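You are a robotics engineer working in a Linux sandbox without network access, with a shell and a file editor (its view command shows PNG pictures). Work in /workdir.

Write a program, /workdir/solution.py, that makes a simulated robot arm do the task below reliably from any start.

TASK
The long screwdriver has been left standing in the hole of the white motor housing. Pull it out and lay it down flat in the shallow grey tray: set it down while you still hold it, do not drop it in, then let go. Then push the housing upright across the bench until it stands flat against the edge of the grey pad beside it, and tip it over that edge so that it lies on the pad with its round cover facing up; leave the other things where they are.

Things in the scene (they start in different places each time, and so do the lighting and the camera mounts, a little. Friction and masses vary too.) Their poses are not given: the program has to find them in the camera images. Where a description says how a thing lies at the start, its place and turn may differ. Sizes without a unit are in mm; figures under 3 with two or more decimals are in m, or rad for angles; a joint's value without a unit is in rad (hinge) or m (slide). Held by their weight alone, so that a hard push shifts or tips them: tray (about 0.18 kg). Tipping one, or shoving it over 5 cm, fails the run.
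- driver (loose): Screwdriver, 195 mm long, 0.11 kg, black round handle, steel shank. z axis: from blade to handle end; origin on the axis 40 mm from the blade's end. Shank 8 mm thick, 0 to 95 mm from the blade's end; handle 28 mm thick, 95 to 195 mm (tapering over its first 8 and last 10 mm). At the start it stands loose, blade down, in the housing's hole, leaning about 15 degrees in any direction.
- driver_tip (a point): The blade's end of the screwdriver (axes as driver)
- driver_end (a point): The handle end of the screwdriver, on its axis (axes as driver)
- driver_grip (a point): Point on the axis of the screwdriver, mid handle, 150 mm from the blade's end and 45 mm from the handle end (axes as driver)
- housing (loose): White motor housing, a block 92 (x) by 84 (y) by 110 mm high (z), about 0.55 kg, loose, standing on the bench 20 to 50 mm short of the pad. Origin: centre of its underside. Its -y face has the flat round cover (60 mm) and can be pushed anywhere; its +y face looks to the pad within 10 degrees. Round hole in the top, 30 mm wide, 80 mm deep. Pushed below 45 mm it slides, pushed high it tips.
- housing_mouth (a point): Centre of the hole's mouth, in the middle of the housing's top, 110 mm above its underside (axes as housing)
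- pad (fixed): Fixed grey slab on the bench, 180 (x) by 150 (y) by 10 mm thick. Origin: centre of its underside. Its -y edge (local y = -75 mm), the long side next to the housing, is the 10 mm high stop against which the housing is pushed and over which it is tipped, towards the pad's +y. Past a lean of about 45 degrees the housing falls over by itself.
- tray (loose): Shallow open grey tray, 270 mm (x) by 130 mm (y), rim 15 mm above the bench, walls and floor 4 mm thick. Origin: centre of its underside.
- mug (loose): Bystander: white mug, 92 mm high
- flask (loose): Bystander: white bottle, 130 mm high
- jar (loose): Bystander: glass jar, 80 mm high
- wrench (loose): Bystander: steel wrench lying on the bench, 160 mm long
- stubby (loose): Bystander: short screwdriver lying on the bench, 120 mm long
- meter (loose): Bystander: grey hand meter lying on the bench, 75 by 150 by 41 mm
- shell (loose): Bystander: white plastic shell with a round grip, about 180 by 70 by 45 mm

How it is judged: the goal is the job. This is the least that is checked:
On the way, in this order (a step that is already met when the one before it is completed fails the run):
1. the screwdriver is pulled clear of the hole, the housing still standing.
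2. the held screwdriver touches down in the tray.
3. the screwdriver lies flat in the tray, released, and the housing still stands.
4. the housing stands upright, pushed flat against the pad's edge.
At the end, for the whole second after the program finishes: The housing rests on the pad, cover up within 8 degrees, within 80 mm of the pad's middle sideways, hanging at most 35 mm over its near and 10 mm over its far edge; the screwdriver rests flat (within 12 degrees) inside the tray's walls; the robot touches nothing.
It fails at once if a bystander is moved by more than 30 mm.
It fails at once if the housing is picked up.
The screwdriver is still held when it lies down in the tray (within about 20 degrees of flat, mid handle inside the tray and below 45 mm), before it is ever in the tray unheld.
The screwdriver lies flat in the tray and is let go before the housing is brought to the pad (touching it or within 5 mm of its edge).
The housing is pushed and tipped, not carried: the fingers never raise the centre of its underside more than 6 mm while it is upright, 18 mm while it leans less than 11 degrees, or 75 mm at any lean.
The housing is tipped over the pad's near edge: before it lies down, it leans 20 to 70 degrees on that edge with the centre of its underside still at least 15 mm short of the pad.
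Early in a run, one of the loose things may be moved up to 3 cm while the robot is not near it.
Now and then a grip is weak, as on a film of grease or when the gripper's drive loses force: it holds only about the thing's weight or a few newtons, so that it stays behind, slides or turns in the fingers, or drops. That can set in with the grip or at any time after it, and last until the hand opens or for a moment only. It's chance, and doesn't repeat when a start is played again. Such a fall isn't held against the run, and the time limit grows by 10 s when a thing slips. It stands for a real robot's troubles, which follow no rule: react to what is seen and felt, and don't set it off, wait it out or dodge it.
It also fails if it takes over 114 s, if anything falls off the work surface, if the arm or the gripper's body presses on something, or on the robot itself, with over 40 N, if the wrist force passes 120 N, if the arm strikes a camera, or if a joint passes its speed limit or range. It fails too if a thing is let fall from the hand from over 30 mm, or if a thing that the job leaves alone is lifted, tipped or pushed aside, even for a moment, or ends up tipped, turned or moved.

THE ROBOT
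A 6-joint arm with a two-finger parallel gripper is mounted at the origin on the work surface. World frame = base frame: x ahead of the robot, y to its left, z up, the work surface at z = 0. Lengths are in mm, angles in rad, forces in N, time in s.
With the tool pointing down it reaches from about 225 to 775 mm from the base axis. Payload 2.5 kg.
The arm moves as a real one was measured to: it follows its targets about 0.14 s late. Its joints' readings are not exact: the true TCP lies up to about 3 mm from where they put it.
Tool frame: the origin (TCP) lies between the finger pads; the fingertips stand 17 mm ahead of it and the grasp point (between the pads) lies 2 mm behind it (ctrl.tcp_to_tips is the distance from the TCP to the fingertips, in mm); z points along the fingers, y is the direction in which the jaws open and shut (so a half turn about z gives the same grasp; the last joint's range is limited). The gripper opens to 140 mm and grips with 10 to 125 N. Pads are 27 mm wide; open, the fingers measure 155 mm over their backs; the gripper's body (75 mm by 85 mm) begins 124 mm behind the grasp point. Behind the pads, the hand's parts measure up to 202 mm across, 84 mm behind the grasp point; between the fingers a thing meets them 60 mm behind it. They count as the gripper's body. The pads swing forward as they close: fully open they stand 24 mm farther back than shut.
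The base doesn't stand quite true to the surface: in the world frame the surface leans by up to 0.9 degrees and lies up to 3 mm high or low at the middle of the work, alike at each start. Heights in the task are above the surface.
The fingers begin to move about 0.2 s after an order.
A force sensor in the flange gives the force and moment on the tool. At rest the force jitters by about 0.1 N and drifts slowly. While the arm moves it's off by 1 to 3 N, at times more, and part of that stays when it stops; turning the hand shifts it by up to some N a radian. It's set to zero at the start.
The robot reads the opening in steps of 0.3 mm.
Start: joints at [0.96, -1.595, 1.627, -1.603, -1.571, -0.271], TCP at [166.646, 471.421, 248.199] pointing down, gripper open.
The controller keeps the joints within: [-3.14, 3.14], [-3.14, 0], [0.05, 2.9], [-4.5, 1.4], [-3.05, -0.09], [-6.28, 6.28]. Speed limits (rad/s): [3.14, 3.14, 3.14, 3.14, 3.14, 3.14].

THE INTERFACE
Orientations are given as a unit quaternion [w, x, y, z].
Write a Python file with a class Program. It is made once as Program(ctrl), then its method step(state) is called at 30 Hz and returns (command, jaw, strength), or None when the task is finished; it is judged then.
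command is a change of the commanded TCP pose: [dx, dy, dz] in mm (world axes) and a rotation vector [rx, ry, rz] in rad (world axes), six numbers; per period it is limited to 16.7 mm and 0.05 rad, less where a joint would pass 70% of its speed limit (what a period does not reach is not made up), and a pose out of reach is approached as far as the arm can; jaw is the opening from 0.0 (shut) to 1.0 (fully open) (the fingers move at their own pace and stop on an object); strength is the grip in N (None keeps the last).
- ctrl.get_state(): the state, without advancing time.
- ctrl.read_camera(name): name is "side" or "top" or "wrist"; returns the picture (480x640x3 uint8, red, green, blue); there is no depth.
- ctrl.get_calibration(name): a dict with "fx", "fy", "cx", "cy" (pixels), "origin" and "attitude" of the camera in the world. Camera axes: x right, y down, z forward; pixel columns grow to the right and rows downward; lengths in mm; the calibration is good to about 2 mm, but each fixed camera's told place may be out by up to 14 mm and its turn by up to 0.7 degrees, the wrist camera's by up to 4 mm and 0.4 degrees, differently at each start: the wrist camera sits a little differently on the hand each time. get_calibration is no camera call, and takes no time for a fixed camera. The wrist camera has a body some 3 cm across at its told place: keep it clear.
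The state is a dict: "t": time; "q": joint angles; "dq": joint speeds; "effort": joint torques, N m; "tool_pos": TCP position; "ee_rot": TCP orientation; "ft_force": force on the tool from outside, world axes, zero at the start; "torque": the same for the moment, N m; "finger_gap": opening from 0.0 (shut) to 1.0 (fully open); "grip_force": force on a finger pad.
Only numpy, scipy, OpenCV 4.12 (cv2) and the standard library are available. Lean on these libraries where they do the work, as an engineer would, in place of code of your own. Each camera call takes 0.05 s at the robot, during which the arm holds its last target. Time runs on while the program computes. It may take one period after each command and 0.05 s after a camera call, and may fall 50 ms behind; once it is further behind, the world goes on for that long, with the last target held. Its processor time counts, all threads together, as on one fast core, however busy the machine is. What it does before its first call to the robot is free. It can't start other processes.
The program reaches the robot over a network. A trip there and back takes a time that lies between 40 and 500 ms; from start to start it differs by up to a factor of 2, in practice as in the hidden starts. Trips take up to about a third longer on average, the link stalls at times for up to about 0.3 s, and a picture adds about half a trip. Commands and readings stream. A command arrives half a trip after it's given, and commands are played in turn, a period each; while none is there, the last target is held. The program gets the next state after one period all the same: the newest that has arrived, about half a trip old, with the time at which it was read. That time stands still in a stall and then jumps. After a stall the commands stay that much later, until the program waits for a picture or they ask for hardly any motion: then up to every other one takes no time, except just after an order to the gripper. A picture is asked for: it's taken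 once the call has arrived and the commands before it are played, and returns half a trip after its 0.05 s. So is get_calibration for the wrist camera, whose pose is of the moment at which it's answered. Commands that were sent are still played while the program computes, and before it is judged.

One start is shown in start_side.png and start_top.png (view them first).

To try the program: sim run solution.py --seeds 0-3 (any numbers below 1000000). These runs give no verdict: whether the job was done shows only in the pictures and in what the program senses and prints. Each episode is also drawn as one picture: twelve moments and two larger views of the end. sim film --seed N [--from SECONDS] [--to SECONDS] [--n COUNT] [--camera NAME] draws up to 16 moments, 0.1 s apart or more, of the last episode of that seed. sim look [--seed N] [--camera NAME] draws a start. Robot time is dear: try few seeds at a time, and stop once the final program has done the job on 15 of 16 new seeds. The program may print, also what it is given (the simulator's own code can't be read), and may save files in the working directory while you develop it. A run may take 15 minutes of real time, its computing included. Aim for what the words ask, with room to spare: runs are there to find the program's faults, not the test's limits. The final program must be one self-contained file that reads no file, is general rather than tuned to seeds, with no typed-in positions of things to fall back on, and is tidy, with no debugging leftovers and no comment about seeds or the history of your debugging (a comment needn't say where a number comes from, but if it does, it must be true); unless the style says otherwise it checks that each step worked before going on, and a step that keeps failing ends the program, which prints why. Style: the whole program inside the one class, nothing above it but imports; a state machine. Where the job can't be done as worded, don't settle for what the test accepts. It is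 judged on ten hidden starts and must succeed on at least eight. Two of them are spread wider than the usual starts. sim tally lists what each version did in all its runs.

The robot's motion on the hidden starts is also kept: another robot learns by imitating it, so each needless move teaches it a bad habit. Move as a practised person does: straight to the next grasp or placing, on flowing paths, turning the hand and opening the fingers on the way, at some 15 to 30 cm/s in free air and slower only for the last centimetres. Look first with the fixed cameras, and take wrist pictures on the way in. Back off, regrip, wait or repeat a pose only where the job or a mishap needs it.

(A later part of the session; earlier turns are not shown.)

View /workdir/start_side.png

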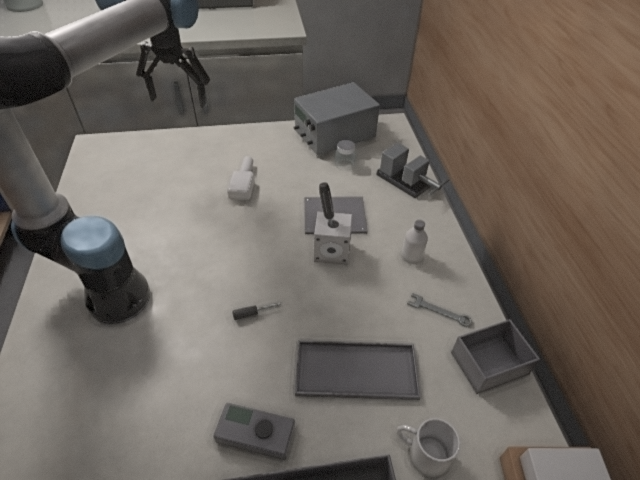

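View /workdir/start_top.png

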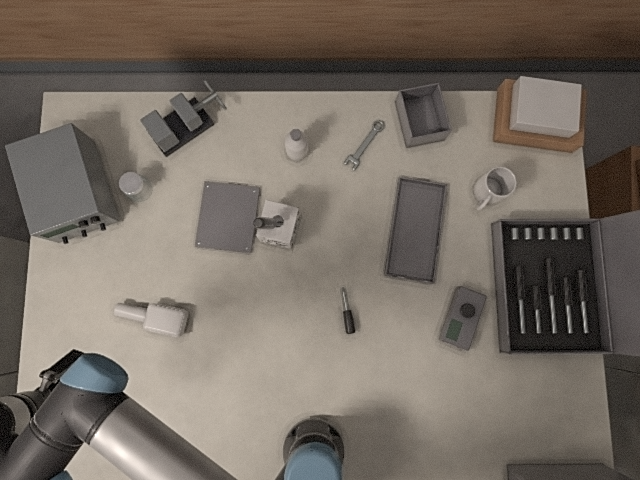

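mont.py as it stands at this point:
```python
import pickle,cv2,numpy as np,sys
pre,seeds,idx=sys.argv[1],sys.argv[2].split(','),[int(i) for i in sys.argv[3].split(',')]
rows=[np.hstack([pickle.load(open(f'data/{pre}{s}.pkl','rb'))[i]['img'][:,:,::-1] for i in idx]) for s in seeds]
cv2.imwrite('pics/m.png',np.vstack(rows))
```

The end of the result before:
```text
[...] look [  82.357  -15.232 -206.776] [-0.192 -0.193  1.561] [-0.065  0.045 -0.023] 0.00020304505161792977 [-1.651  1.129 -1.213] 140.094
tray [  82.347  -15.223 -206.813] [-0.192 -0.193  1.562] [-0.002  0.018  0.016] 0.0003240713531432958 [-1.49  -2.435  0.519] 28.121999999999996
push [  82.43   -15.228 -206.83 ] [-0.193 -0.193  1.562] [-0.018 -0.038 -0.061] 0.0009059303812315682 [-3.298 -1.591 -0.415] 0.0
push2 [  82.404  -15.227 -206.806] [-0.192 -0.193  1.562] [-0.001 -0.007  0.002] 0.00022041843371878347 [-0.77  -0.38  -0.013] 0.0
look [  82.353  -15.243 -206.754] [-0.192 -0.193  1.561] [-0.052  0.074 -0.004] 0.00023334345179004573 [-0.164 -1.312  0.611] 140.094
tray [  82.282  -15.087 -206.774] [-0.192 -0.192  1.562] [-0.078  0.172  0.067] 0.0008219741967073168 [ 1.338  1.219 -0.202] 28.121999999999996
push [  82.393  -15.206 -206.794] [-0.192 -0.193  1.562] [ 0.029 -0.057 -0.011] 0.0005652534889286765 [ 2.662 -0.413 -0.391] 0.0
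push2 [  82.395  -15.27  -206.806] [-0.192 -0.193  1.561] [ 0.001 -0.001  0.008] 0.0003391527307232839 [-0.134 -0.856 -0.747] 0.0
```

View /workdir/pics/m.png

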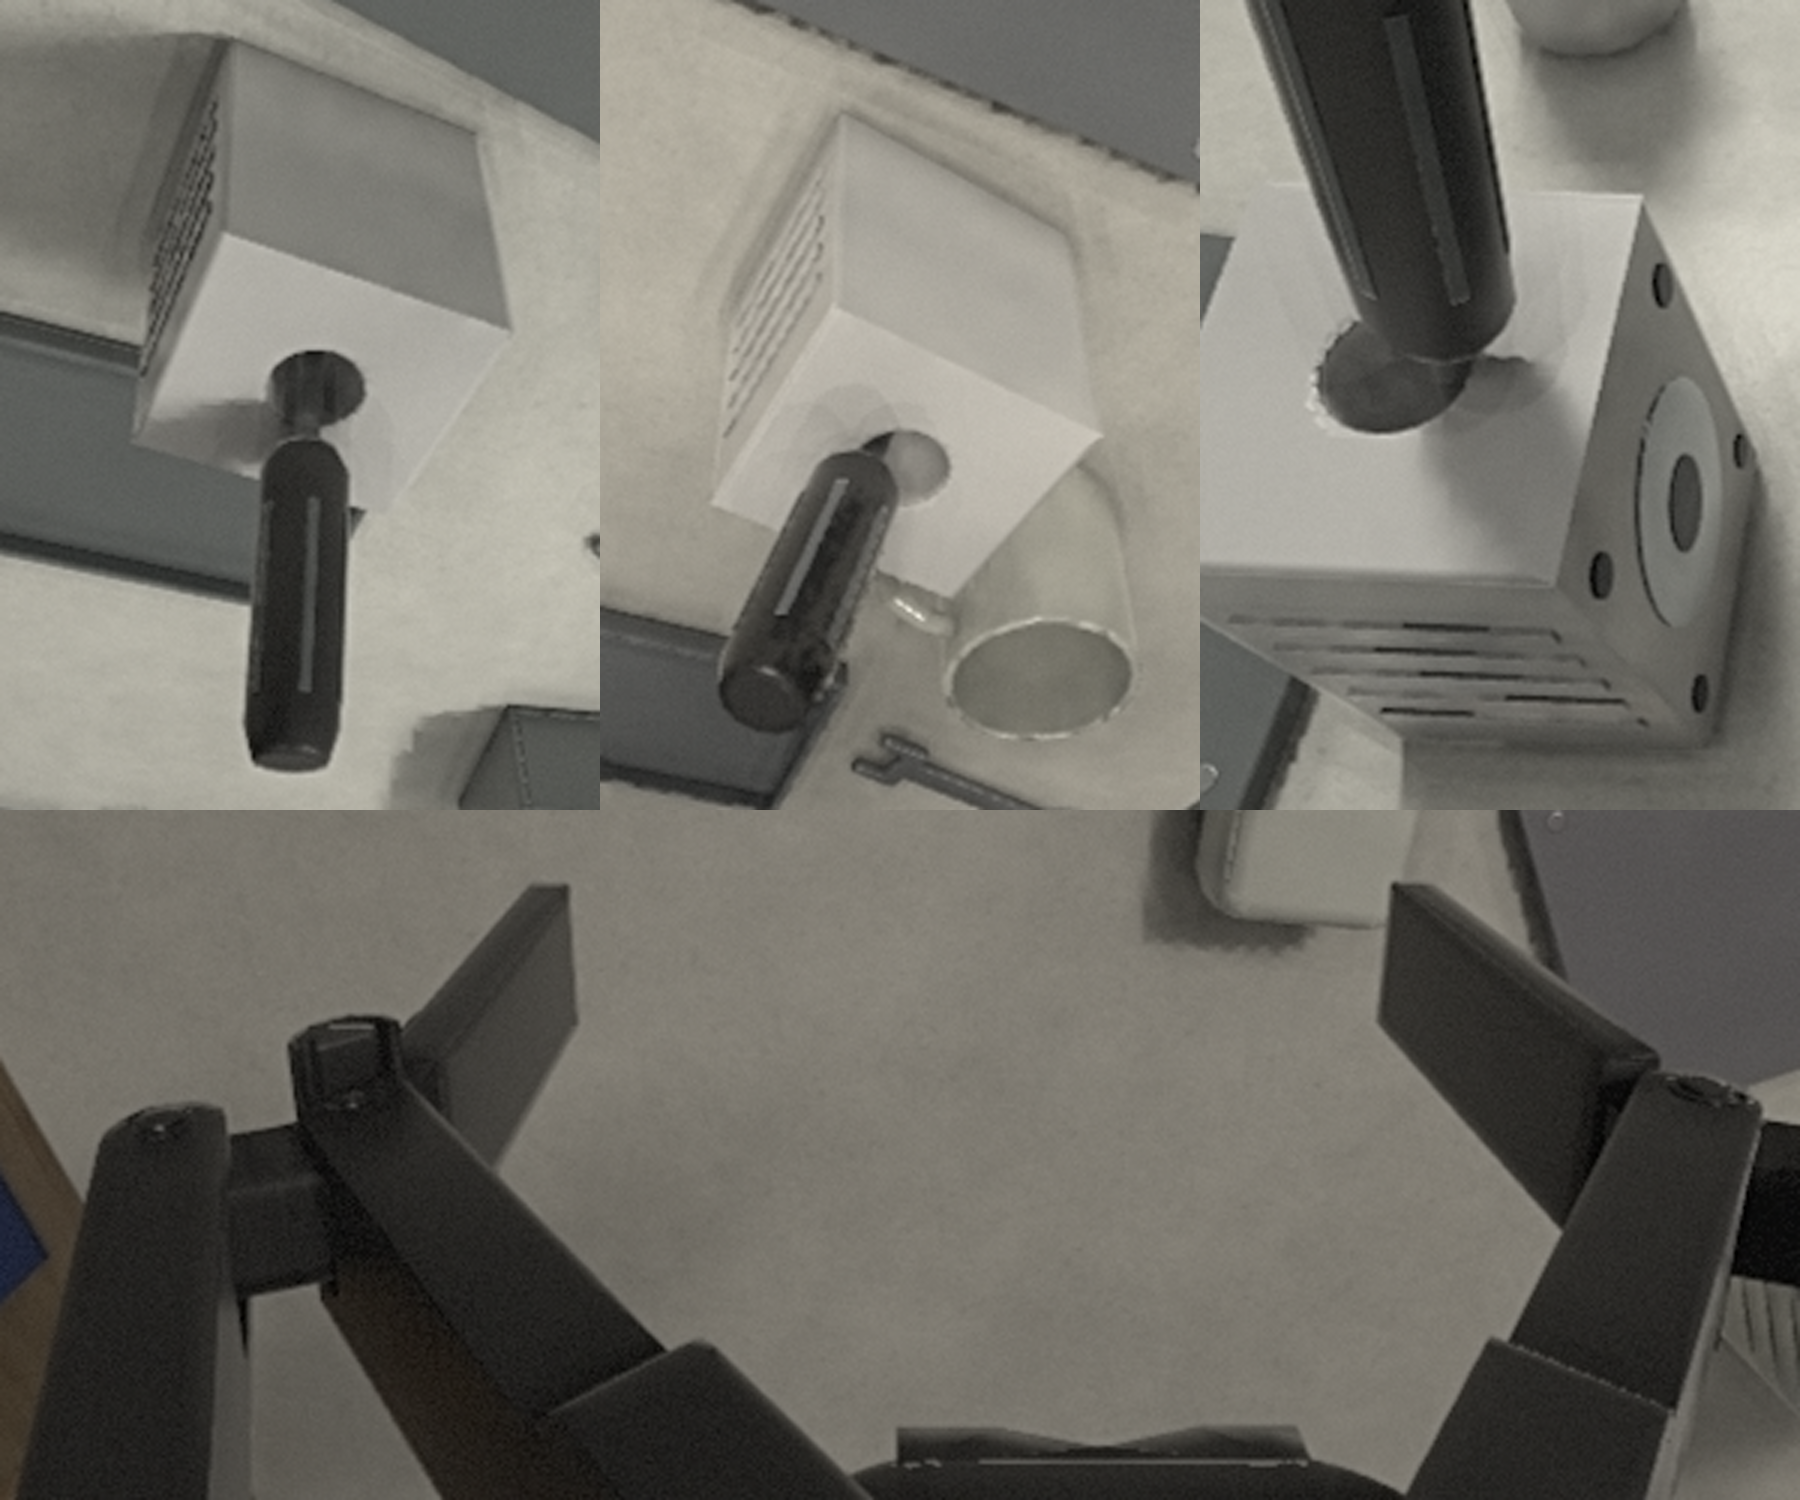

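```bash
cd /workdir; cat > part_see.py <<'E'
    # ------------------------------------------------------------------ pictures

    def make_view(self, picture, calibration, origin, rotation):
        """A picture with its camera and its brightness slopes at two scales."""
        grey = cv2.cvtColor(picture, cv2.COLOR_RGB2GRAY).astype(np.float32)
        level = cv2.blur(grey, (15, 15)) + 15

        def slopes(sigma):
            smooth = cv2.GaussianBlur(grey, (0, 0), sigma)
            return cv2.merge([cv2.Sobel(smooth, -1, 1, 0, scale=0.125) / level,
                              cv2.Sobel(smooth, -1, 0, 1, scale=0.125) / level])

        return SimpleNamespace(
            grey=grey, fine=slopes(0.9), coarse=slopes(1.6),
            origin=np.array(origin, float), R=rotation.as_matrix(),
            f=np.array([calibration["fx"], calibration["fy"]]),
            c=np.array([calibration["cx"], calibration["cy"]]))

    @staticmethod
    def project(view, points):
        local = (points - view.origin) @ view.R
        return local[..., :2] / np.maximum(local[..., 2:], 1.0) * view.f + view.c

    @staticmethod
    def sample(image, pixels):
        return cv2.remap(image, pixels.astype(np.float32), None, cv2.INTER_LINEAR)

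    @staticmethod
    def unit(v):
        return v / (np.sqrt(np.einsum("...i,...i", v, v))[..., None] + 1e-9)

    @staticmethod
    def grid(*axes):
        return np.stack(np.meshgrid(*axes, indexing="ij"), -1).reshape(-1, len(axes))

    # A model maps rows of parameters to points on a thing's edges, the outward
    # normals of the planes through those edges and the camera, and for each
    # point whether the thing is known to be darker than what lies outside it.

    def scores(self, view, model, candidates, faint=0.004):
        """For each candidate, how much of the model lies on edges of the picture (up to 1)."""
        result = []
        for rows in np.array_split(candidates, 1 + len(candidates) // 400):
            points, normals, dark = model(rows)
            slope = self.sample(view.coarse, self.project(view, points))
            across = np.einsum("...i,...i", slope, self.unit(normals @ view.R[:, :2]))
            match = across * np.where(dark, np.abs(across), across)
            result.append((match / (np.einsum("...i,...i", slope, slope) + faint ** 2)).mean(1))
        return np.concatenate(result)

    def refine(self, view, model, guess, prior, spread, reaches=(5, 3, 2)):
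        """Pull a model onto the nearest edges; `prior` and `spread` hold what the picture leaves open."""
        x, spread = np.array(guess, float), np.array(spread, float)
        for reach in reaches:
            points, normals, dark = model(x[None])
            pixels, normals = self.project(view, points[0]), self.unit(normals[0] @ view.R[:, :2])
            steps = np.arange(-reach, reach + 0.1, 0.25)
            slope = self.sample(view.fine, pixels[:, None] + steps[:, None] * normals[:, None])
            across = np.einsum("nsi,ni->ns", slope, normals)
            across = np.where(dark[:, None], across, np.abs(across))
            peaks = (across == maximum_filter1d(across, 5, axis=1)) & (across > 0)
            peaks[:, [0, -1]] = False
            merit = peaks * np.sqrt(np.abs(across)) * np.exp(-0.5 * (steps / reach) ** 2)
            edges = pixels + steps[merit.argmax(1), None] * normals
            weight = np.tanh(merit.max(1) ** 2 / 0.012)

            def residuals(y):
                miss = ((self.project(view, model(y[None])[0][0]) - edges) * normals).sum(1)
                robust = np.sign(miss) * np.sqrt(np.log1p((miss / 0.7) ** 2))
                return np.r_[weight * robust, (y - prior) / spread]

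            x = least_squares(residuals, x, x_scale=spread, method="lm", ftol=1e-3, xtol=1e-3).x
        return x

    def locate(self, view, model, candidates, spread, prior=None, tries=3, faint=0.004):
        """Refine the best few candidates; return the best result and its score."""
        best = candidates[np.argsort(-self.scores(view, model, candidates, faint))[:tries]]
        fits = np.array([self.refine(view, model, x, x if prior is None else prior(x), spread) for x in best])
        scores = self.scores(view, model, fits, faint)
        return fits[scores.argmax()], scores.max()

    # -------------------------------------------------------------------- models

    def rigid_model(self, view, rows):
        """Model with parameters x, y, z, yaw, from rows of point, tangent, outward direction, dark."""
        rows = np.array([np.r_[p, t, d, dark] for p, t, d, dark in rows], float)

        def model(poses):
            turn = Rotation.from_euler("z", poses[:, 3:]).as_matrix().transpose(0, 2, 1)
            points = rows[:, :3] @ turn + poses[:, None, :3]
            normals = np.cross(rows[:, 3:6] @ turn, points - view.origin)
            side = np.sign(np.einsum("...i,...i", normals, rows[:, 6:9] @ turn))
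            return points, normals * side[..., None], rows[:, 9] > 0

        return model

    def box_edges(self, view, size, pose, outline, step):
        """The edges of a box that face the camera, or only its outline (as a dark thing)."""
        size, axes = np.array(size, float), np.eye(3)
        centre = axes[2] * size[2] / 2
        eye = Rotation.from_euler("z", -pose[3]).apply(view.origin - pose[:3]) - centre
        rows = []
        for along, (i, j) in enumerate([(1, 2), (0, 2), (0, 1)]):
            count = int(size[along] / step)
            for a, b in product((-1, 1), repeat=2):
                faces = int(a * eye[i] > size[i] / 2) + int(b * eye[j] > size[j] / 2)
                if faces == 1 or (faces == 2 and not outline):
                    outward = a * axes[i] + b * axes[j]
                    rows += [(centre + (outward / 2 + s * axes[along]) * size, axes[along], outward, outline)
                             for s in (np.arange(count) + 0.5) / max(count, 1) - 0.5]
        return rows

    @staticmethod
    def spot_edges(centre, u, v, radius, count):
        """The rim of a dark round spot in the plane of u and v."""
        u, v = np.array(u), np.array(v)
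        angles = np.arange(count) * 2 * np.pi / count
        return [(centre + radius * (c * u + s * v), c * v - s * u, c * u + s * v, True)
                for c, s in zip(np.cos(angles), np.sin(angles))]

    def housing_model(self, view, pose, lying=False):
        """The housing, standing or lying with its cover up."""
        width, depth, height = self.HOUSING
        X, Y, Z = np.eye(3)
        if lying:
            rows = self.box_edges(view, (width, height, depth), pose, False, 12)
            cover, up, cover_seen = depth * Z, Y, True
        else:
            rows = self.box_edges(view, self.HOUSING, pose, False, 12)
            rows += self.spot_edges(height * Z, X, Y, 15, 12)
            cover, up = height / 2 * Z - depth / 2 * Y, Z
            cover_seen = self.unit(pose[:3] + cover - view.origin) @ self.forward(pose) > 0.3
        if cover_seen:
            rows += self.spot_edges(cover, X, up, self.HUB_RADIUS, 8)
            for a, b in product((-1, 1), repeat=2):
                rows += self.spot_edges(cover + a * self.BOLTS[0] * X + b * self.BOLTS[1] * up, X, up, 4.5, 4)
        return self.rigid_model(view, rows)

    def driver_model(self, view, place, shank):
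        """The screwdriver's outline; `place` maps parameters to its blade end and its axis."""
        sides = np.r_[np.linspace(106, 182, 9), np.linspace(15, 88, 7) if shank else []]
        radii = np.where(sides > 95, self.HANDLE_RADIUS, 4.0)[:, None]
        angles = np.radians([-60, -30, -10, 0, 10, 30, 60])[:, None]
        dark = np.r_[sides > 95, sides > 95, np.ones(2 * len(angles), bool)]

        def model(parameters):
            tip, axis = (v[:, None] for v in place(parameters))
            across = self.unit(np.cross(axis, tip - view.origin))
            points = [tip + sides[:, None] * axis + sign * radii * across for sign in (1, -1)]
            normals = [np.repeat(sign * across, len(sides), 1) for sign in (1, -1)]
            for end, radius, shoulder in ((95, 9.0, 103), (195, 11.0, 185)):
                ray = self.unit(tip + end * axis - view.origin)
                out = np.cos(angles) * np.cross(ray, across) * np.sign(end - shoulder) + np.sin(angles) * across
                axial = (out * axis).sum(-1, keepdims=True)
                radial = self.unit(out - axial * axis)
                end_shows = (end - shoulder) * axial > (self.HANDLE_RADIUS - radius) * np.sqrt(np.abs(1 - axial ** 2))
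                points.append(tip + np.where(end_shows, end * axis + radius * radial,
                                             shoulder * axis + self.HANDLE_RADIUS * radial))
                normals.append(out)
            return np.concatenate(points, 1), np.concatenate(normals, 1), dark

        return model

    # ---------------------------------------------------------------- perception

    @staticmethod
    def forward(pose):
        """The +y axis of a thing with pose x, y, z, yaw."""
        return np.array([-np.sin(pose[3]), np.cos(pose[3]), 0.0])

    @staticmethod
    def lengthwise(pose):
        """The +x axis of a thing with pose x, y, z, yaw."""
        return np.array([np.cos(pose[3]), np.sin(pose[3]), 0.0])

    def around(self, pose, reach_x, reach_y, step, turn, turn_step):
        """Poses on a grid about `pose`, laid out in its own axes (turns in degrees)."""
        def span(reach, by):
            return np.arange(-(reach // by), reach // by + 1) * by
        dx, dy, yaw = self.grid(span(reach_x, step), span(reach_y, step), np.radians(span(turn, turn_step))).T
        return pose + np.c_[np.outer(dx, self.lengthwise(pose)) + np.outer(dy, self.forward(pose)), yaw]

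    def scan_for_slab(self, view, size):
        """Search the arm's whole reach for a plain dark rectangle of the given size."""
        cell, cells = 4.0, 260
        a, b = (int(round(s / 2 / cell)) for s in size[:2])
        shade = np.log(cv2.GaussianBlur(view.grey, (0, 0), 1.2) + 10)
        camera = np.array([[view.f[0], 0, view.c[0]], [0, view.f[1], view.c[1]], [0, 0, 1]]) @ view.R.T
        best, pose = -np.inf, None
        for yaw in np.radians(np.arange(-60, 61, 4)):
            ex, ey = cell * Rotation.from_euler("z", yaw).as_matrix().T[:2]
            corner = np.array([self.REACH / 2, 0, size[2]]) - (ex + ey) * cells / 2
            flat = cv2.warpPerspective(shade, camera @ np.c_[ex, ey, corner - view.origin], (cells, cells),
                                       flags=cv2.INTER_LINEAR | cv2.WARP_INVERSE_MAP, borderMode=cv2.BORDER_REPLICATE)
            dx, dy = (np.tanh((np.roll(flat, -2, k) - np.roll(flat, 2, k)) / 0.15) for k in (1, 0))
            ends, flanks = cv2.blur(dx, (1, 2 * b - 1)), cv2.blur(dy, (2 * a - 1, 1))
            sides = np.array([np.roll(ends, -a, 1), -np.roll(ends, a, 1),
                              np.roll(flanks, -b, 0), -np.roll(flanks, b, 0)])
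            score = 0.7 * sides.mean(0) + 0.3 * sides.min(0) - cv2.blur(dx * dx + dy * dy, (2 * a - 11, 2 * b - 11))
            _, peak, _, (i, j) = cv2.minMaxLoc(score)
            if peak > best:
                best, pose = peak, np.r_[(corner + i * ex + j * ey)[:2], 0.0, yaw]
        return pose

    def find_slab(self, view, size, near, reach, turn=3):
        """The pad or the tray, near a pose."""
        model = self.rigid_model(view, self.box_edges(view, size, near, True, 12))
        return self.locate(view, model, self.around(near, reach, reach, 4, turn, 3), (20, 20, 0.5, 0.1),
                           tries=2, faint=0.012)

    def find_housing(self, view, near, reach, turn, lying=False, height_spread=0.5):
        """The housing, near a pose."""
        return self.locate(view, self.housing_model(view, near, lying), self.around(near, *reach, 4, turn, 4),
                           (20, 20, height_spread, 0.2))

    def find_standing_driver(self, view, housing):
        """The screwdriver in the housing's hole: (blade end, axis) and the score."""
        middle = housing[:3] + [0, 0, self.HOUSING[2] - self.HOLE_DEPTH / 2]

        def place(x):
            lean, heading = x[:, :1], np.c_[np.cos(x[:, 1]), np.sin(x[:, 1])]
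            axis = np.c_[np.sin(lean) * heading, np.cos(lean)]
            return middle + x[:, 2:] - axis * self.HOLE_DEPTH / 2 / np.cos(lean), axis

        candidates = self.grid(np.radians([3, 9, 15]), np.radians(np.arange(0, 360, 6)), [0], [0], [0])
        x, score = self.locate(view, self.driver_model(view, place, False), candidates, (0.03, 0.5, 1.0, 1.0, 0.7),
                               faint=0.012)
        return tuple(v[0] for v in place(x[None])), score

    def find_camera_shift(self, view):
        """How far the wrist camera sits from its told place, from the open fingers in a view in tool axes."""
        X, Y, Z = np.eye(3)
        half, tip = self.FINGER_WIDTH / 2, self.tip_reach(self.OPENING)
        rows = []
        for side in (-1, 1):
            inner = side * self.OPENING / 2 * Y + tip * Z
            rows += [(inner + x * X, X, -side * Y, True) for x in np.linspace(2 - half, half - 2, 10)]
            rows += [(inner - half * X - z * Z, Z, -X, True) for z in np.linspace(4, 40, 8)]
            rows += [(inner + half * X + side * y * Y, Y, Z, True) for y in (2, 3, 4, 5)]
            rows += [(inner + half * X + side * self.FINGER_THICKNESS * Y - z * Z, Z, side * Y, True)
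                     for z in np.linspace(4, 30, 6)]
        steps = np.arange(-6, 7, 2.0)
        x, score = self.locate(view, self.rigid_model(view, rows), self.grid(steps, steps, steps, [0]),
                               (4, 4, 4, 0.004), lambda x: np.zeros(4), faint=0.012)
        return -x[:3], score

    def tip_reach(self, gap):
        """How far the fingertips stand ahead of the TCP at an opening: the pads swing back as they open."""
        return self.tcp_to_tips - 24.0 * (gap / self.OPENING) ** 2.4
E
cat > part_head.py <<'E'
from itertools import product
from types import SimpleNamespace

import cv2
import numpy as np
from scipy.ndimage import maximum_filter1d
from scipy.optimize import least_squares
from scipy.spatial.transform import Rotation


class Program:
    HOUSING=(92,84,110);PAD=(180,150,10);TRAY=(270,130,15);HOLE_DEPTH=80;HUB_RADIUS=10;BOLTS=(35,42);HANDLE_RADIUS=14.
    REACH=775;FINGER_WIDTH=27;FINGER_THICKNESS=7.;OPENING=140;tcp_to_tips=17
E
cat > tl.py <<'E'
import pickle,cv2,numpy as np,time,sys
from scipy.spatial.transform import Rotation as Rot
np.set_printoptions(precision=2,suppress=True,linewidth=200)
cv2.setNumThreads(1)
Q=lambda q:Rot.from_quat(q,scalar_first=True)
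def load(f): return pickle.load(open(f'data/{f}.pkl','rb'))
def draw(p,im,v,model,x,col=(0,0,255),f=2):
    for u in p.project(v,model(np.array(x)[None])[0][0]): cv2.circle(im,tuple(int(a) for a in ((u+.5)*f-.5)*8),8,col,-1,cv2.LINE_AA,3)
def big(img,f=2): return cv2.resize(img[:,:,::-1],None,fx=f,fy=f,interpolation=cv2.INTER_CUBIC)
E
cat > t1.py <<'E'
from tl import *
exec(open('part_head.py').read()+open('part_see.py').read())
p=Program();S={}
for s in range(16):
    d=load(f'w{s}')[0];R=Q(d['st']['ee_rot']);c=d['cal']
    v=p.make_view(d['img'],c,R.inv().apply(c['origin']-d['st']['tool_pos']),R.inv()*Q(c['attitude']))
    t=time.time();S[s],sc=p.find_camera_shift(v);print(s,S[s],sc,time.time()-t)
print(np.mean(list(S.values()),0))
ims=[]
for s in range(24):
    D=load(f'start{s}');c=D['top_cal'];v=p.make_view(D['top'],c,c['origin'],Q(c['attitude']));t=time.time()
    pad,a=p.find_slab(v,p.PAD,p.scan_for_slab(v,p.PAD),4);tray,b=p.find_slab(v,p.TRAY,p.scan_for_slab(v,p.TRAY),4)
    t1=time.time();near=pad-np.r_[p.forward(pad)*155,0]
    h,cc=p.find_housing(v,near,(56,32),16)
    print(s,pad,round(a,2),tray,round(b,2),'rel',np.array([(h-pad)[:3]@p.lengthwise(pad),(h-pad)[:3]@p.forward(pad)+117,np.degrees(h[3]-pad[3]),cc,t1-t,time.time()-t1]))
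    im=big(D['top'],3);draw(p,im,v,p.housing_model(v,h),h,f=3);draw(p,im,v,p.rigid_model(v,p.box_edges(v,p.PAD,pad,True,12)),pad,f=3)
    u=(p.project(v,near[:3])*3).astype(int);ims.append(im[u[1]-160:u[1]+140,u[0]-200:u[0]+130])
cv2.imwrite('pics/m.png',np.vstack([np.hstack(ims[i:i+6]) for i in range(0,24,6)]))
ims=[]
for s in (0,7,10):
  E=load(f'e{s}');d=E[0];c=d['cal'];v=p.make_view(d['img'],c,c['origin'],Q(c['attitude']))
  pad,a=p.find_slab(v,p.PAD,p.scan_for_slab(v,p.PAD),4);tray,b=p.find_slab(v,p.TRAY,p.scan_for_slab(v,p.TRAY),4);h0,_=p.find_housing(v,pad-np.r_[p.forward(pad)*155,0],(56,32),16)
  print('top',h0,pad,tray)
  for i in (2,9):
    d=E[i];c=d['cal'];v=p.make_view(d['img'],c,c['origin']+Q(d['st']['ee_rot']).apply(S[s]),Q(c['attitude']));t=time.time()
    h,sc=p.find_housing(v,h0,(52,52),12,height_spread=5);t1=time.time();(tip,ax),sd=p.find_standing_driver(v,h);t2=time.time()
    pd,sp=p.find_slab(v,p.PAD,np.r_[pad[:2],h[2],pad[3]],28)
    print(s,h,sc,tip,ax,np.degrees(np.arccos(ax[2])),sd,pd,sp,t1-t,t2-t1)
    im=big(d['img']);draw(p,im,v,p.housing_model(v,h),h);draw(p,im,v,p.driver_model(v,lambda x:(tip[None],ax[None]),False),[0],(0,255,0));draw(p,im,v,p.rigid_model(v,p.box_edges(v,p.PAD,pd,True,12)),pd)
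    ims.append(im[:640,400:1000])
  d=E[3];c=d['cal'];v=p.make_view(d['img'],c,c['origin']+Q(d['st']['ee_rot']).apply(S[s]),Q(c['attitude']));print('tray',p.find_slab(v,p.TRAY,tray,48))
  if s==7:
    X,Z=np.meshgrid(np.arange(-50,50,.2),np.arange(115,-5,-.2));P=h[:3]+X[...,None]*p.lengthwise(h)-42*p.forward(h)+Z[...,None]*[0,0,1]
    cv2.imwrite('pics/face.png',p.sample(v.grey,p.project(v,P))*1.5)
cv2.imwrite('pics/m2.png',np.vstack([np.hstack(ims[0::2]),np.hstack(ims[1::2])]))
E
OMP_NUM_THREADS=1 python3 t1.py
```

View /workdir/pics/m.png

View /workdir/pics/m2.png

View /workdir/pics/face.png

```text
0 [ 1.85 -1.09  2.45] 0.949583568836501 0.10699892044067383
1 [0.86 2.49 2.21] 0.9630544288188952 0.12911772727966309
2 [ 2.5  -1.1   0.81] 0.9769291583490433 0.11072826385498047
3 [-0.35 -0.04  3.13] 0.9743049175058419 0.11078286170959473
4 [-1.4  -0.35 -1.53] 0.9556166604698727 0.12855982780456543
5 [-3.11 -1.18 -0.23] 0.9764380769577482 0.11944127082824707
6 [-0.3  -1.29  4.24] 0.9799771831955165 0.10669469833374023
7 [-0.16  0.71  2.82] 0.9678851242601204 0.10884642601013184
8 [0.47 0.88 2.6 ] 0.946062410767596 0.13208389282226562
9 [-0.78 -1.99  2.18] 0.9760893770665069 0.11855506896972656
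10 [ 1.8   2.49 -0.56] 0.9834000245034797 0.10514426231384277
11 [ 2.64 -1.94  0.08] 0.9859119111717618 0.11249089241027832
12 [-1.51  0.39  3.65] 0.9681886071433745 0.11014986038208008
13 [-0.61 -2.45  3.08] 0.9828668154181125 0.11302518844604492
14 [ 1.13 -0.85  1.59] 0.9790550295999181 0.09455657005310059
15 [-0.66  3.65  3.83] 0.9739548746871958 0.14504575729370117
[ 0.15 -0.1   1.9 ]
0 [589.6  261.61   0.12   0.15] 0.94 [ 592.1  -180.28    0.03    0.17] 0.96 rel [  1.49 -25.55  -5.33   0.82   0.5    0.23]
1 [488.41 351.36   0.08   0.14] 0.96 [ 610.02 -304.74   -0.01    0.11] 0.98 rel [-13.23 -26.18  -6.62   0.63   0.51   0.25]
2 [641.66 305.66   0.12  -0.06] 0.76 [ 580.81 -312.82   -0.01    0.07] 0.96 rel [ -3.09 -39.54   8.1    0.79   0.51   0.22]
3 [453.59 276.39   0.1    0.06] 0.84 [ 570.1  -280.35    0.04    0.18] 0.92 rel [-13.26 -34.43 -11.07   0.7    0.35   0.22]
4 [597.2  350.16   0.01   0.16] 0.97 [ 617.89 -156.78   -0.17    0.06] 0.97 rel [ -9.   -26.2    8.46   0.83   0.46   0.22]
5 [555.14 133.66   0.12  -0.21] 0.97 [ 466.25 -251.03    0.03   -0.24] 0.96 rel [ -5.32 -23.3   -8.02   0.73   0.49   0.19]
6 [664.22 119.49   0.16  -0.06] 0.96 [ 614.35 -313.89    0.1     0.14] 0.96 rel [ 15.67 -29.25  -2.06   0.73   0.46   0.19]
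7 [584.87 143.38   0.14  -0.12] 0.88 [ 513.28 -142.07    0.07    0.03] 0.96 rel [-10.19 -23.05   4.32   0.77   0.48   0.18]
8 [474.93 283.25   0.18   0.13] 0.93 [ 571.68 -290.06    0.19   -0.05] 0.97 rel [ 14.09 -38.37   0.06   0.67   0.47   0.22]
9 [514.47 323.03   0.17   0.09] 0.91 [ 536.73 -105.51    0.05   -0.11] 0.95 rel [  4.67 -34.84   7.22   0.81   0.48   0.22]
10 [436.24 109.73   0.18  -0.06] 0.92 [ 502.12 -320.      0.11    0.15] 0.96 rel [ 17.1  -45.25   3.59   0.68   0.43   0.19]
11 [502.41 166.07   0.06   0.06] 0.96 [ 579.21 -328.24    0.     -0.07] 0.97 rel [-15.38 -36.13   6.91   0.63   0.5    0.26]
12 [642.21 246.12   0.1   -0.11] 0.79 [ 578.12 -189.55   -0.01    0.08] 0.96 rel [-14.04 -27.01  -0.88   0.77   0.52   0.24]
13 [608.17 298.29   0.1   -0.12] 0.79 [ 561.99 -267.48    0.15   -0.05] 0.95 rel [-18.51 -25.1   -5.9    0.73   0.47   0.22]
14 [520.91 301.4    0.13  -0.15] 0.92 [ 523.89 -299.94    0.2     0.23] 0.94 rel [ -8.84 -47.73  -0.05   0.71   0.48   0.22]
15 [468.7  308.01   0.15  -0.14] 0.91 [ 603.74 -259.36    0.21    0.09] 0.97 rel [  6.4  -30.69  -8.58   0.76   0.51   0.24]
16 [621.38 244.33   0.14  -0.07] 0.88 [ 485.48 -200.99    0.07    0.24] 0.96 rel [  1.97 -49.98   7.43   0.74   0.47   0.2 ]
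17 [651.14 166.14   0.11  -0.07] 0.96 [ 521.1  -312.48    0.07   -0.23] 0.97 rel [-14.14 -36.55   1.46   0.7    0.45   0.17]
18 [606.51 237.91   0.13  -0.23] 0.96 [ 637.86 -153.93   -0.1    -0.01] 0.96 rel [ -5.57 -44.92 -11.35   0.68   0.47   0.24]
19 [639.55 101.     0.12  -0.02] 0.93 [ 578.73 -291.32    0.03   -0.24] 0.97 rel [ -2.46 -34.86  -6.58   0.82   0.47   0.21]
20 [503.95 140.35   0.15   0.04] 0.9 [ 504.48 -265.91    0.22   -0.25] 0.96 rel [ 10.36 -47.81 -13.15   0.61   0.48   0.21]
21 [579.58 151.77   0.14   0.11] 0.79 [ 559.16 -338.77    0.08   -0.24] 0.93 rel [-22.31 -35.36   4.1    0.69   0.49   0.22]
22 [459.6  230.81   0.1    0.23] 0.77 [ 523.87 -161.67    0.18   -0.1 ] 0.95 rel [ 13.58 -35.63   8.36   0.68   0.49   0.25]
23 [638.6  140.93   0.12  -0.22] 0.62 [ 489.6  -322.4     0.1    -0.07] 0.95 rel [  7.29 -25.15  -1.76   0.77   0.5    0.26]
top [612.05 120.83   0.16   0.05] [589.6  261.61   0.12   0.15] [ 592.1  -180.28    0.03    0.17]
0 [601.74 116.77  -3.27   0.03] 0.76284788852717 [613.78 115.54  26.83] [-0.28  0.01  0.96] 16.123812126532787 0.7523948223305323 [577.01 259.96  -3.27   0.16] 0.3699142464956362 0.25765562057495117 0.24013280868530273
0 [602.33 121.67  -3.6    0.03] 0.77760628146115 [612.85 120.56  26.34] [-0.28  0.01  0.96] 16.267968911117215 0.6310080790901832 [578.9  288.43  -3.52   0.08] 0.19036554216894855 0.23131251335144043 0.332172155380249
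tray (array([ 582.35, -195.16,   -0.01,    0.17]), np.float64(0.6459696898841467))
top [557.83   5.59   0.11  -0.05] [584.87 143.38   0.14  -0.12] [ 513.28 -142.07    0.07    0.03]
7 [558.63   2.8   -6.05  -0.06] 0.8318272709531626 [557.94  14.15  24.33] [ 0.04 -0.3   0.95] 17.33361736639962 0.9319188964824547 [587.01 141.4   -6.05  -0.14] 0.41106364108780075 0.2806379795074463 0.23061299324035645
7 [556.56 -44.85  -4.52   0.03] 0.6812876050495458 [563.6  -37.86  25.37] [-0.19 -0.16  0.97] 14.438034274063675 0.45161007720447344 [578.07 131.67  -4.52  -0.13] 0.08941694936862067 0.289609432220459 0.3492732048034668
tray (array([ 499.92, -146.01,   -0.83,    0.03]), np.float64(0.5784972530392478))
top [443.38 -53.27   0.17   0.  ] [436.24 109.73   0.18  -0.06] [ 502.12 -320.      0.11    0.15]
10 [440.22 -53.91  -4.73  -0.18] 0.8467807342395582 [442.02 -41.79  24.74] [-0.03 -0.31  0.95] 18.029856170439977 0.9245740493293692 [435.09 105.62  -4.65  -0.06] 0.38042458951403757 0.2879641056060791 0.316195011138916
10 [440.74 -50.14  -7.15  -0.15] 0.7561794275093109 [442.64 -43.85  22.86] [-0.05 -0.16  0.99] 9.4623765872474 0.25045118542995465 [438.17 107.71  -7.15  -0.04] 0.2273893809730945 0.24298620223999023 0.32545924186706543
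tray (array([ 506.33, -347.97,   -0.3 ,    0.13]), np.float64(0.6321877271620255))
[ WARN:0@25.996] global loadsave.cpp:1063 imwrite_ Unsupported depth image for selected encoder is fallbacked to CV_8U.
```

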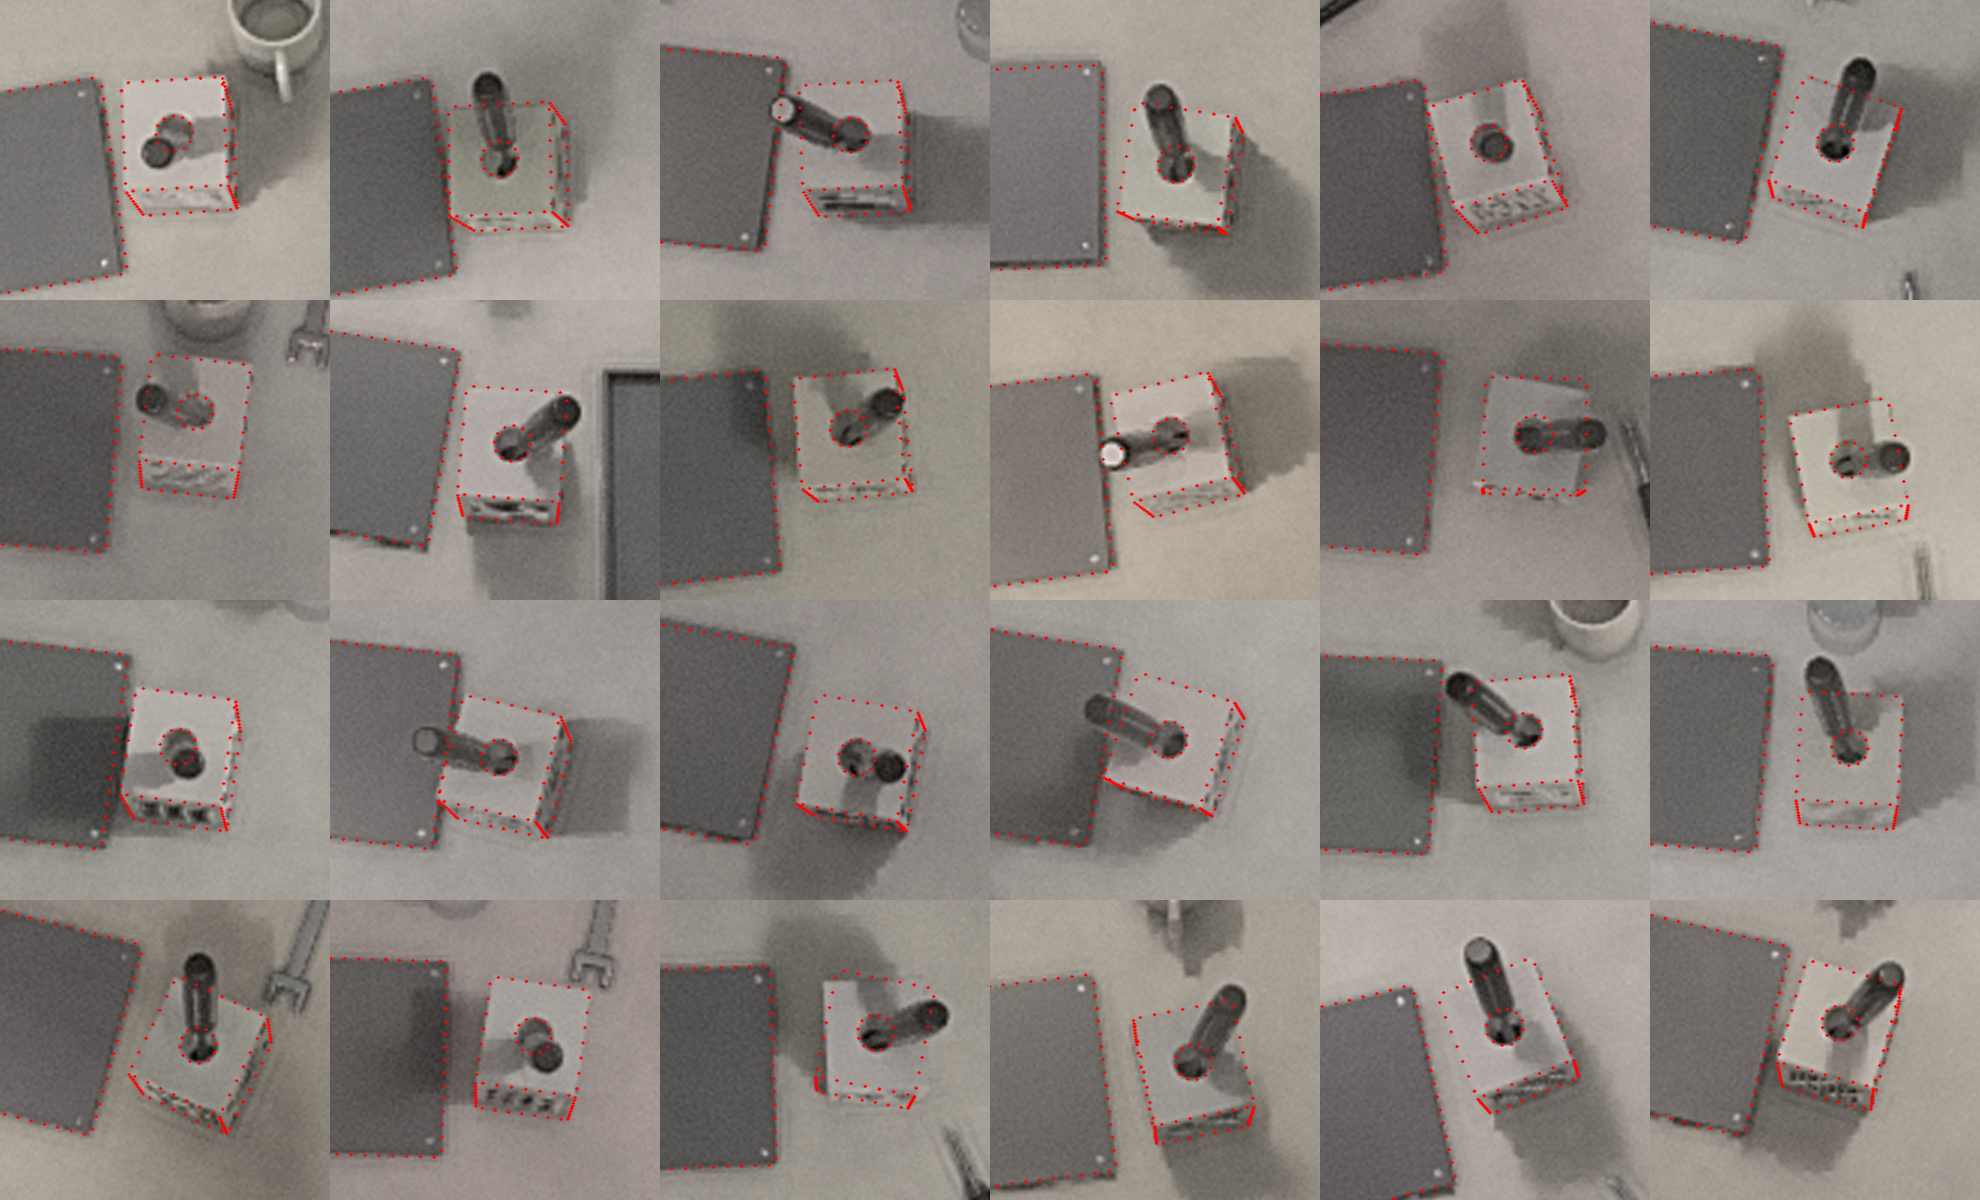

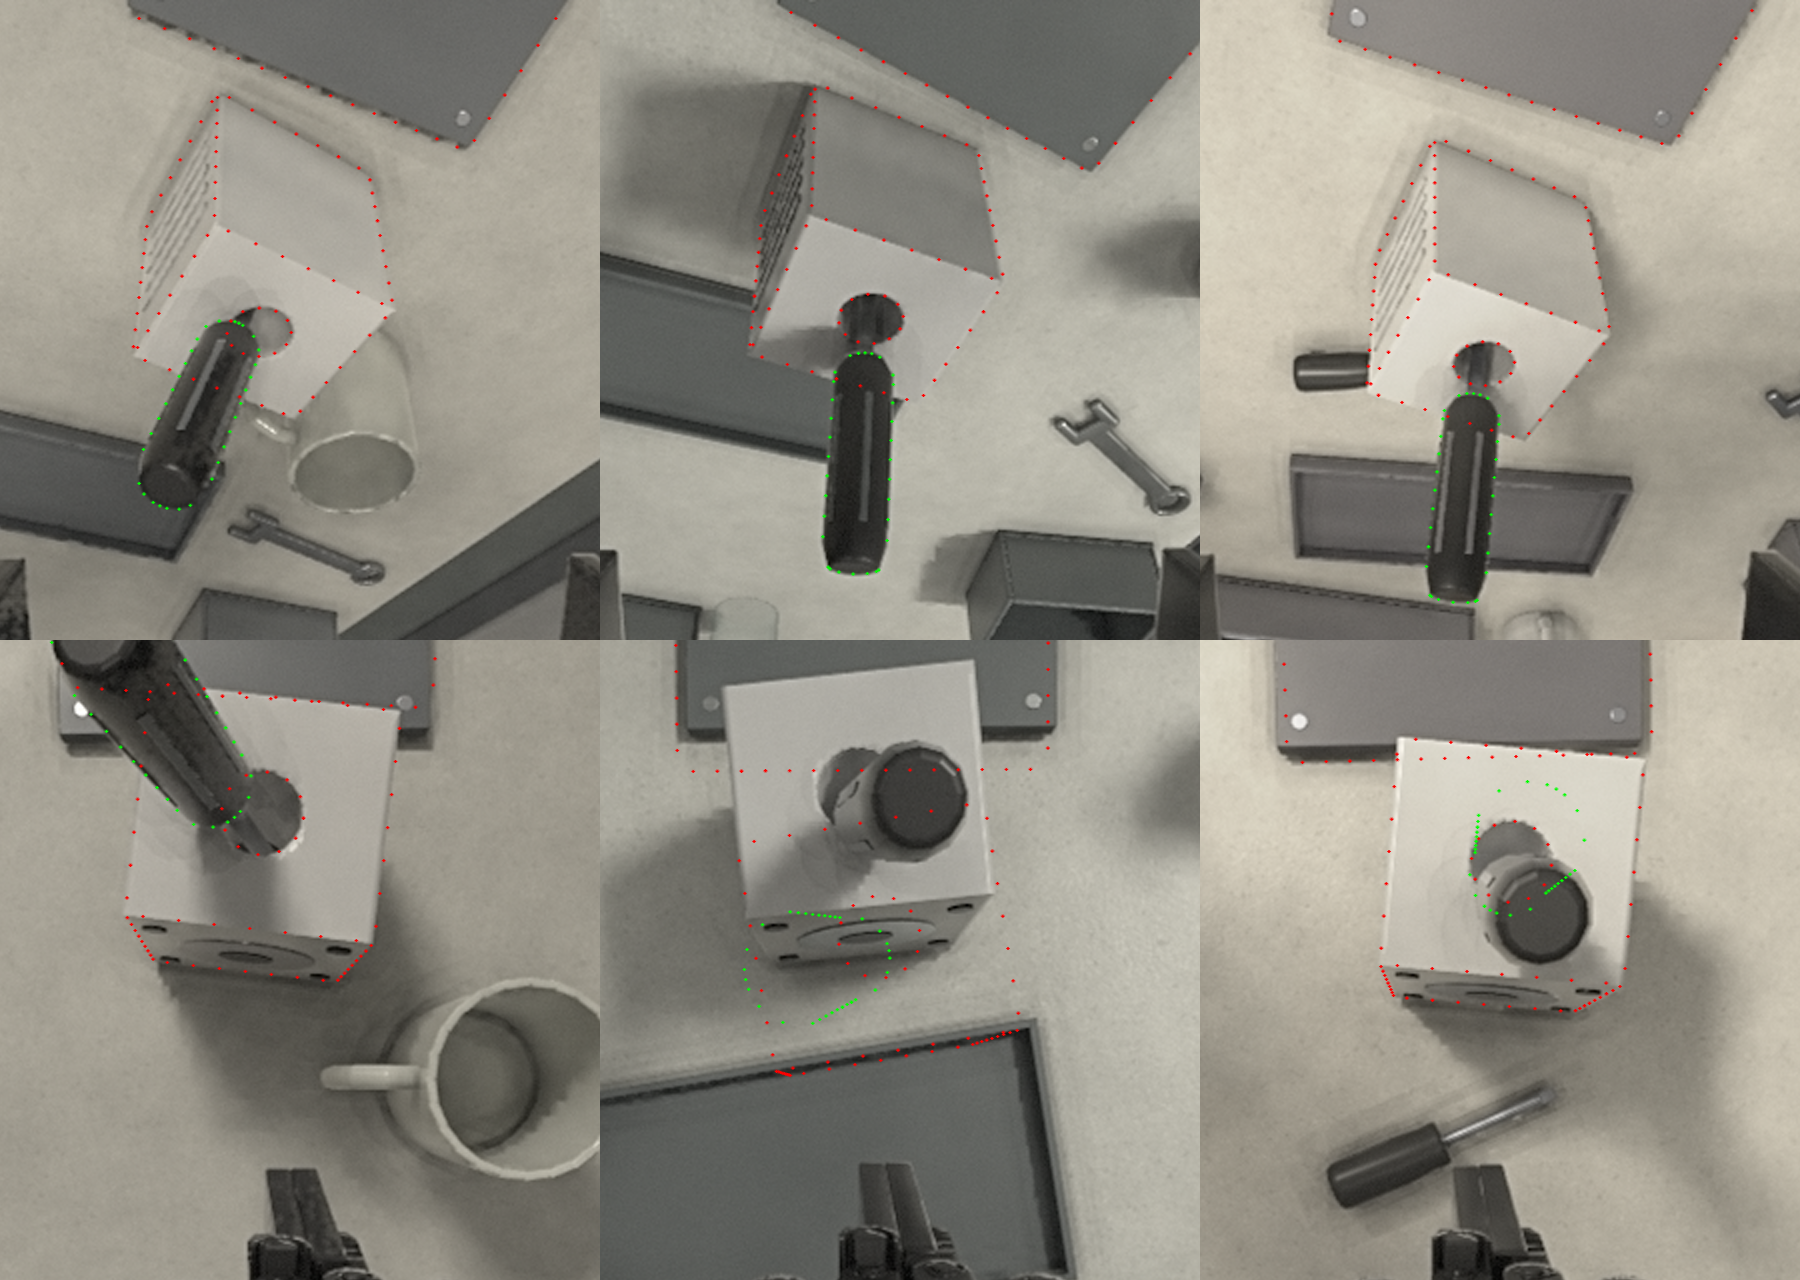

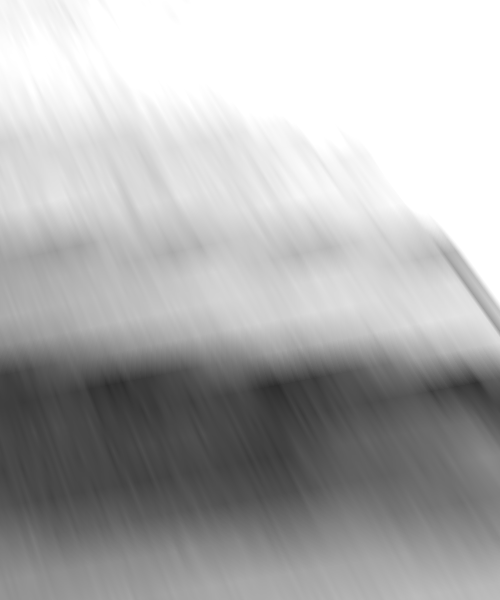

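```bash
cd /workdir; cat > t2.py <<'E'
from tl import *
exec(open('part_head.py').read()+open('part_see.py').read())
p=Program();S={}
def toolview(d,sh=0):
    R=Q(d['st']['ee_rot']);c=d['cal']
    return p.make_view(d['img'],c,R.inv().apply(c['origin']-d['st']['tool_pos'])+sh,R.inv()*Q(c['attitude']))
X,Y,Z=np.eye(3)
for s in (0,7,10):
    S[s]=p.find_camera_shift(toolview(load(f'w{s}')[0]))[0];E=load(f'e{s}')
    print(s,S[s],p.find_camera_shift(toolview(E[2]))[0])
    for i in (3,9):
      for sh in (0,-1.9):
        v=toolview(E[i],S[s]+sh*np.array([-0.35,0,1]));gap=E[i]['st']['finger_gap']*140
        rows=[(13.5*X+17*Z+sd*(gap/2+y)*Y,Y,Z,True) for sd in(-1,1) for y in(1,2,3,4,5,6)]
        print('  gap',gap,sh,p.refine(v,p.rigid_model(v,rows),np.zeros(4),np.zeros(4),(.01,.01,10,.0001)))
# distortion: bench far edge in top view
for s in (3,8,22):
    g=cv2.GaussianBlur(load(f'start{s}')['top'].mean(2),(0,0),1);xs=np.r_[60:130:4,250:390:4,455:485:4];r=g[60:115][:,xs];d=np.diff(r,axis=0);k=d.argmax(0).clip(1,52);j=np.arange(len(xs))
    y=k+.5*(d[k-1,j]-d[k+1,j])/(d[k-1,j]-2*d[k,j]+d[k+1,j]);print('bench',np.polyfit((xs-315)/300,y,2))
E=load('e7');d=E[3];c=d['cal'];v=p.make_view(d['img'],c,c['origin']+Q(d['st']['ee_rot']).apply(S[7]),Q(c['attitude']))
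h,sc=p.locate(v,p.rigid_model(v,p.box_edges(v,p.HOUSING,np.array([558.6,3,-5,-.06]),False,8)),p.around(np.array([558.6,3,-5,-.06]),6,6,2,2,1),(10,10,10,.1));print(h,sc)
Xg,Zg=np.meshgrid(np.arange(-50,50,.2),np.arange(115,-5,-.2));P=h[:3]+Xg[...,None]*p.lengthwise(h)-42*p.forward(h)+Zg[...,None]*[0,0,1]
cv2.imwrite('pics/face.png',(p.sample(v.grey,p.project(v,P))*1.5).clip(0,255).astype('uint8'))
for s,tr in((0,[582.35,-195.16,0,.17]),(7,[499.9,-146,0,.03]),(10,[506.3,-348,0,.13])):
  for i in (2,3,6,9):
    d=load(f'e{s}')[i];c=d['cal'];v=p.make_view(d['img'],c,c['origin']+Q(d['st']['ee_rot']).apply(S[s]),Q(c['attitude']));tr=np.array(tr)
    print(s,i,p.locate(v,p.rigid_model(v,p.box_edges(v,p.TRAY,tr,True,8)),p.around(tr,8,8,2,1,1),(10,10,10,.1)))
E
python3 t2.py
```

View /workdir/pics/face.png

```text
0 [ 1.85 -1.09  2.45] [ 2.08 -1.14  2.63]
  gap 28.121999999999996 0 [ 0.   -0.    0.33 -0.  ]
  gap 28.121999999999996 -1.9 [ 0.   0.   0.5 -0. ]
  gap 0.0 0 [ 0.   -0.    0.47 -0.  ]
  gap 0.0 -1.9 [ 0.   -0.    0.47 -0.  ]
7 [-0.16  0.71  2.82] [-0.38  1.58  5.62]
  gap 28.121999999999996 0 [-0.   -0.   -1.89  0.  ]
  gap 28.121999999999996 -1.9 [-0.    0.   -1.43  0.  ]
  gap 0.0 0 [-0.   -0.   -0.18  0.  ]
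  gap 0.0 -1.9 [ 0.   -0.    0.03  0.  ]
10 [ 1.8   2.49 -0.56] [ 2.25  2.91 -0.22]
  gap 28.121999999999996 0 [ 0.   -0.    0.26 -0.  ]
  gap 28.121999999999996 -1.9 [ 0.   -0.    0.59 -0.  ]
  gap 0.0 0 [ 0.    0.    0.14 -0.  ]
  gap 0.0 -1.9 [ 0.    0.    0.38 -0.  ]
bench [ 3.76  5.   25.91]
bench [ 0.16 11.24 32.52]
bench [-0.09 -4.44 32.45]
[559.     9.39  -5.16  -0.04] 0.822123598261079
0 2 (array([ 586.34, -204.12,   -4.82,    0.17]), np.float64(0.49744860890023007))
0 3 (array([ 582.05, -195.26,    0.37,    0.17]), np.float64(0.6822600597786854))
0 6 (array([ 588.39, -187.26,   -0.4 ,    0.19]), np.float64(0.4562797169827373))
0 9 (array([ 589.67, -188.5 ,   -0.08,    0.2 ]), np.float64(0.33778812556415133))
7 2 (array([ 506.24, -153.76,   -7.26,    0.02]), np.float64(0.6872356622985997))
7 3 (array([ 497.96, -145.9 ,   -3.78,    0.03]), np.float64(0.6122816606803775))
7 6 (array([ 496.74, -148.86,   -3.67,    0.03]), np.float64(0.9719359234747053))
7 9 (array([ 499.64, -142.56,    2.18,    0.03]), np.float64(0.7372859075391658))
10 2 (array([ 506.01, -353.68,   -6.2 ,    0.14]), np.float64(0.3586329116978982))
10 3 (array([ 508.41, -347.8 ,   -2.88,    0.13]), np.float64(0.6508393349945826))
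10 6 (array([ 512.77, -339.69,   -2.92,    0.15]), np.float64(0.47417380697316386))
10 9 (array([ 505.03, -342.93,   -4.43,    0.15]), np.float64(0.34907452981223935))
```

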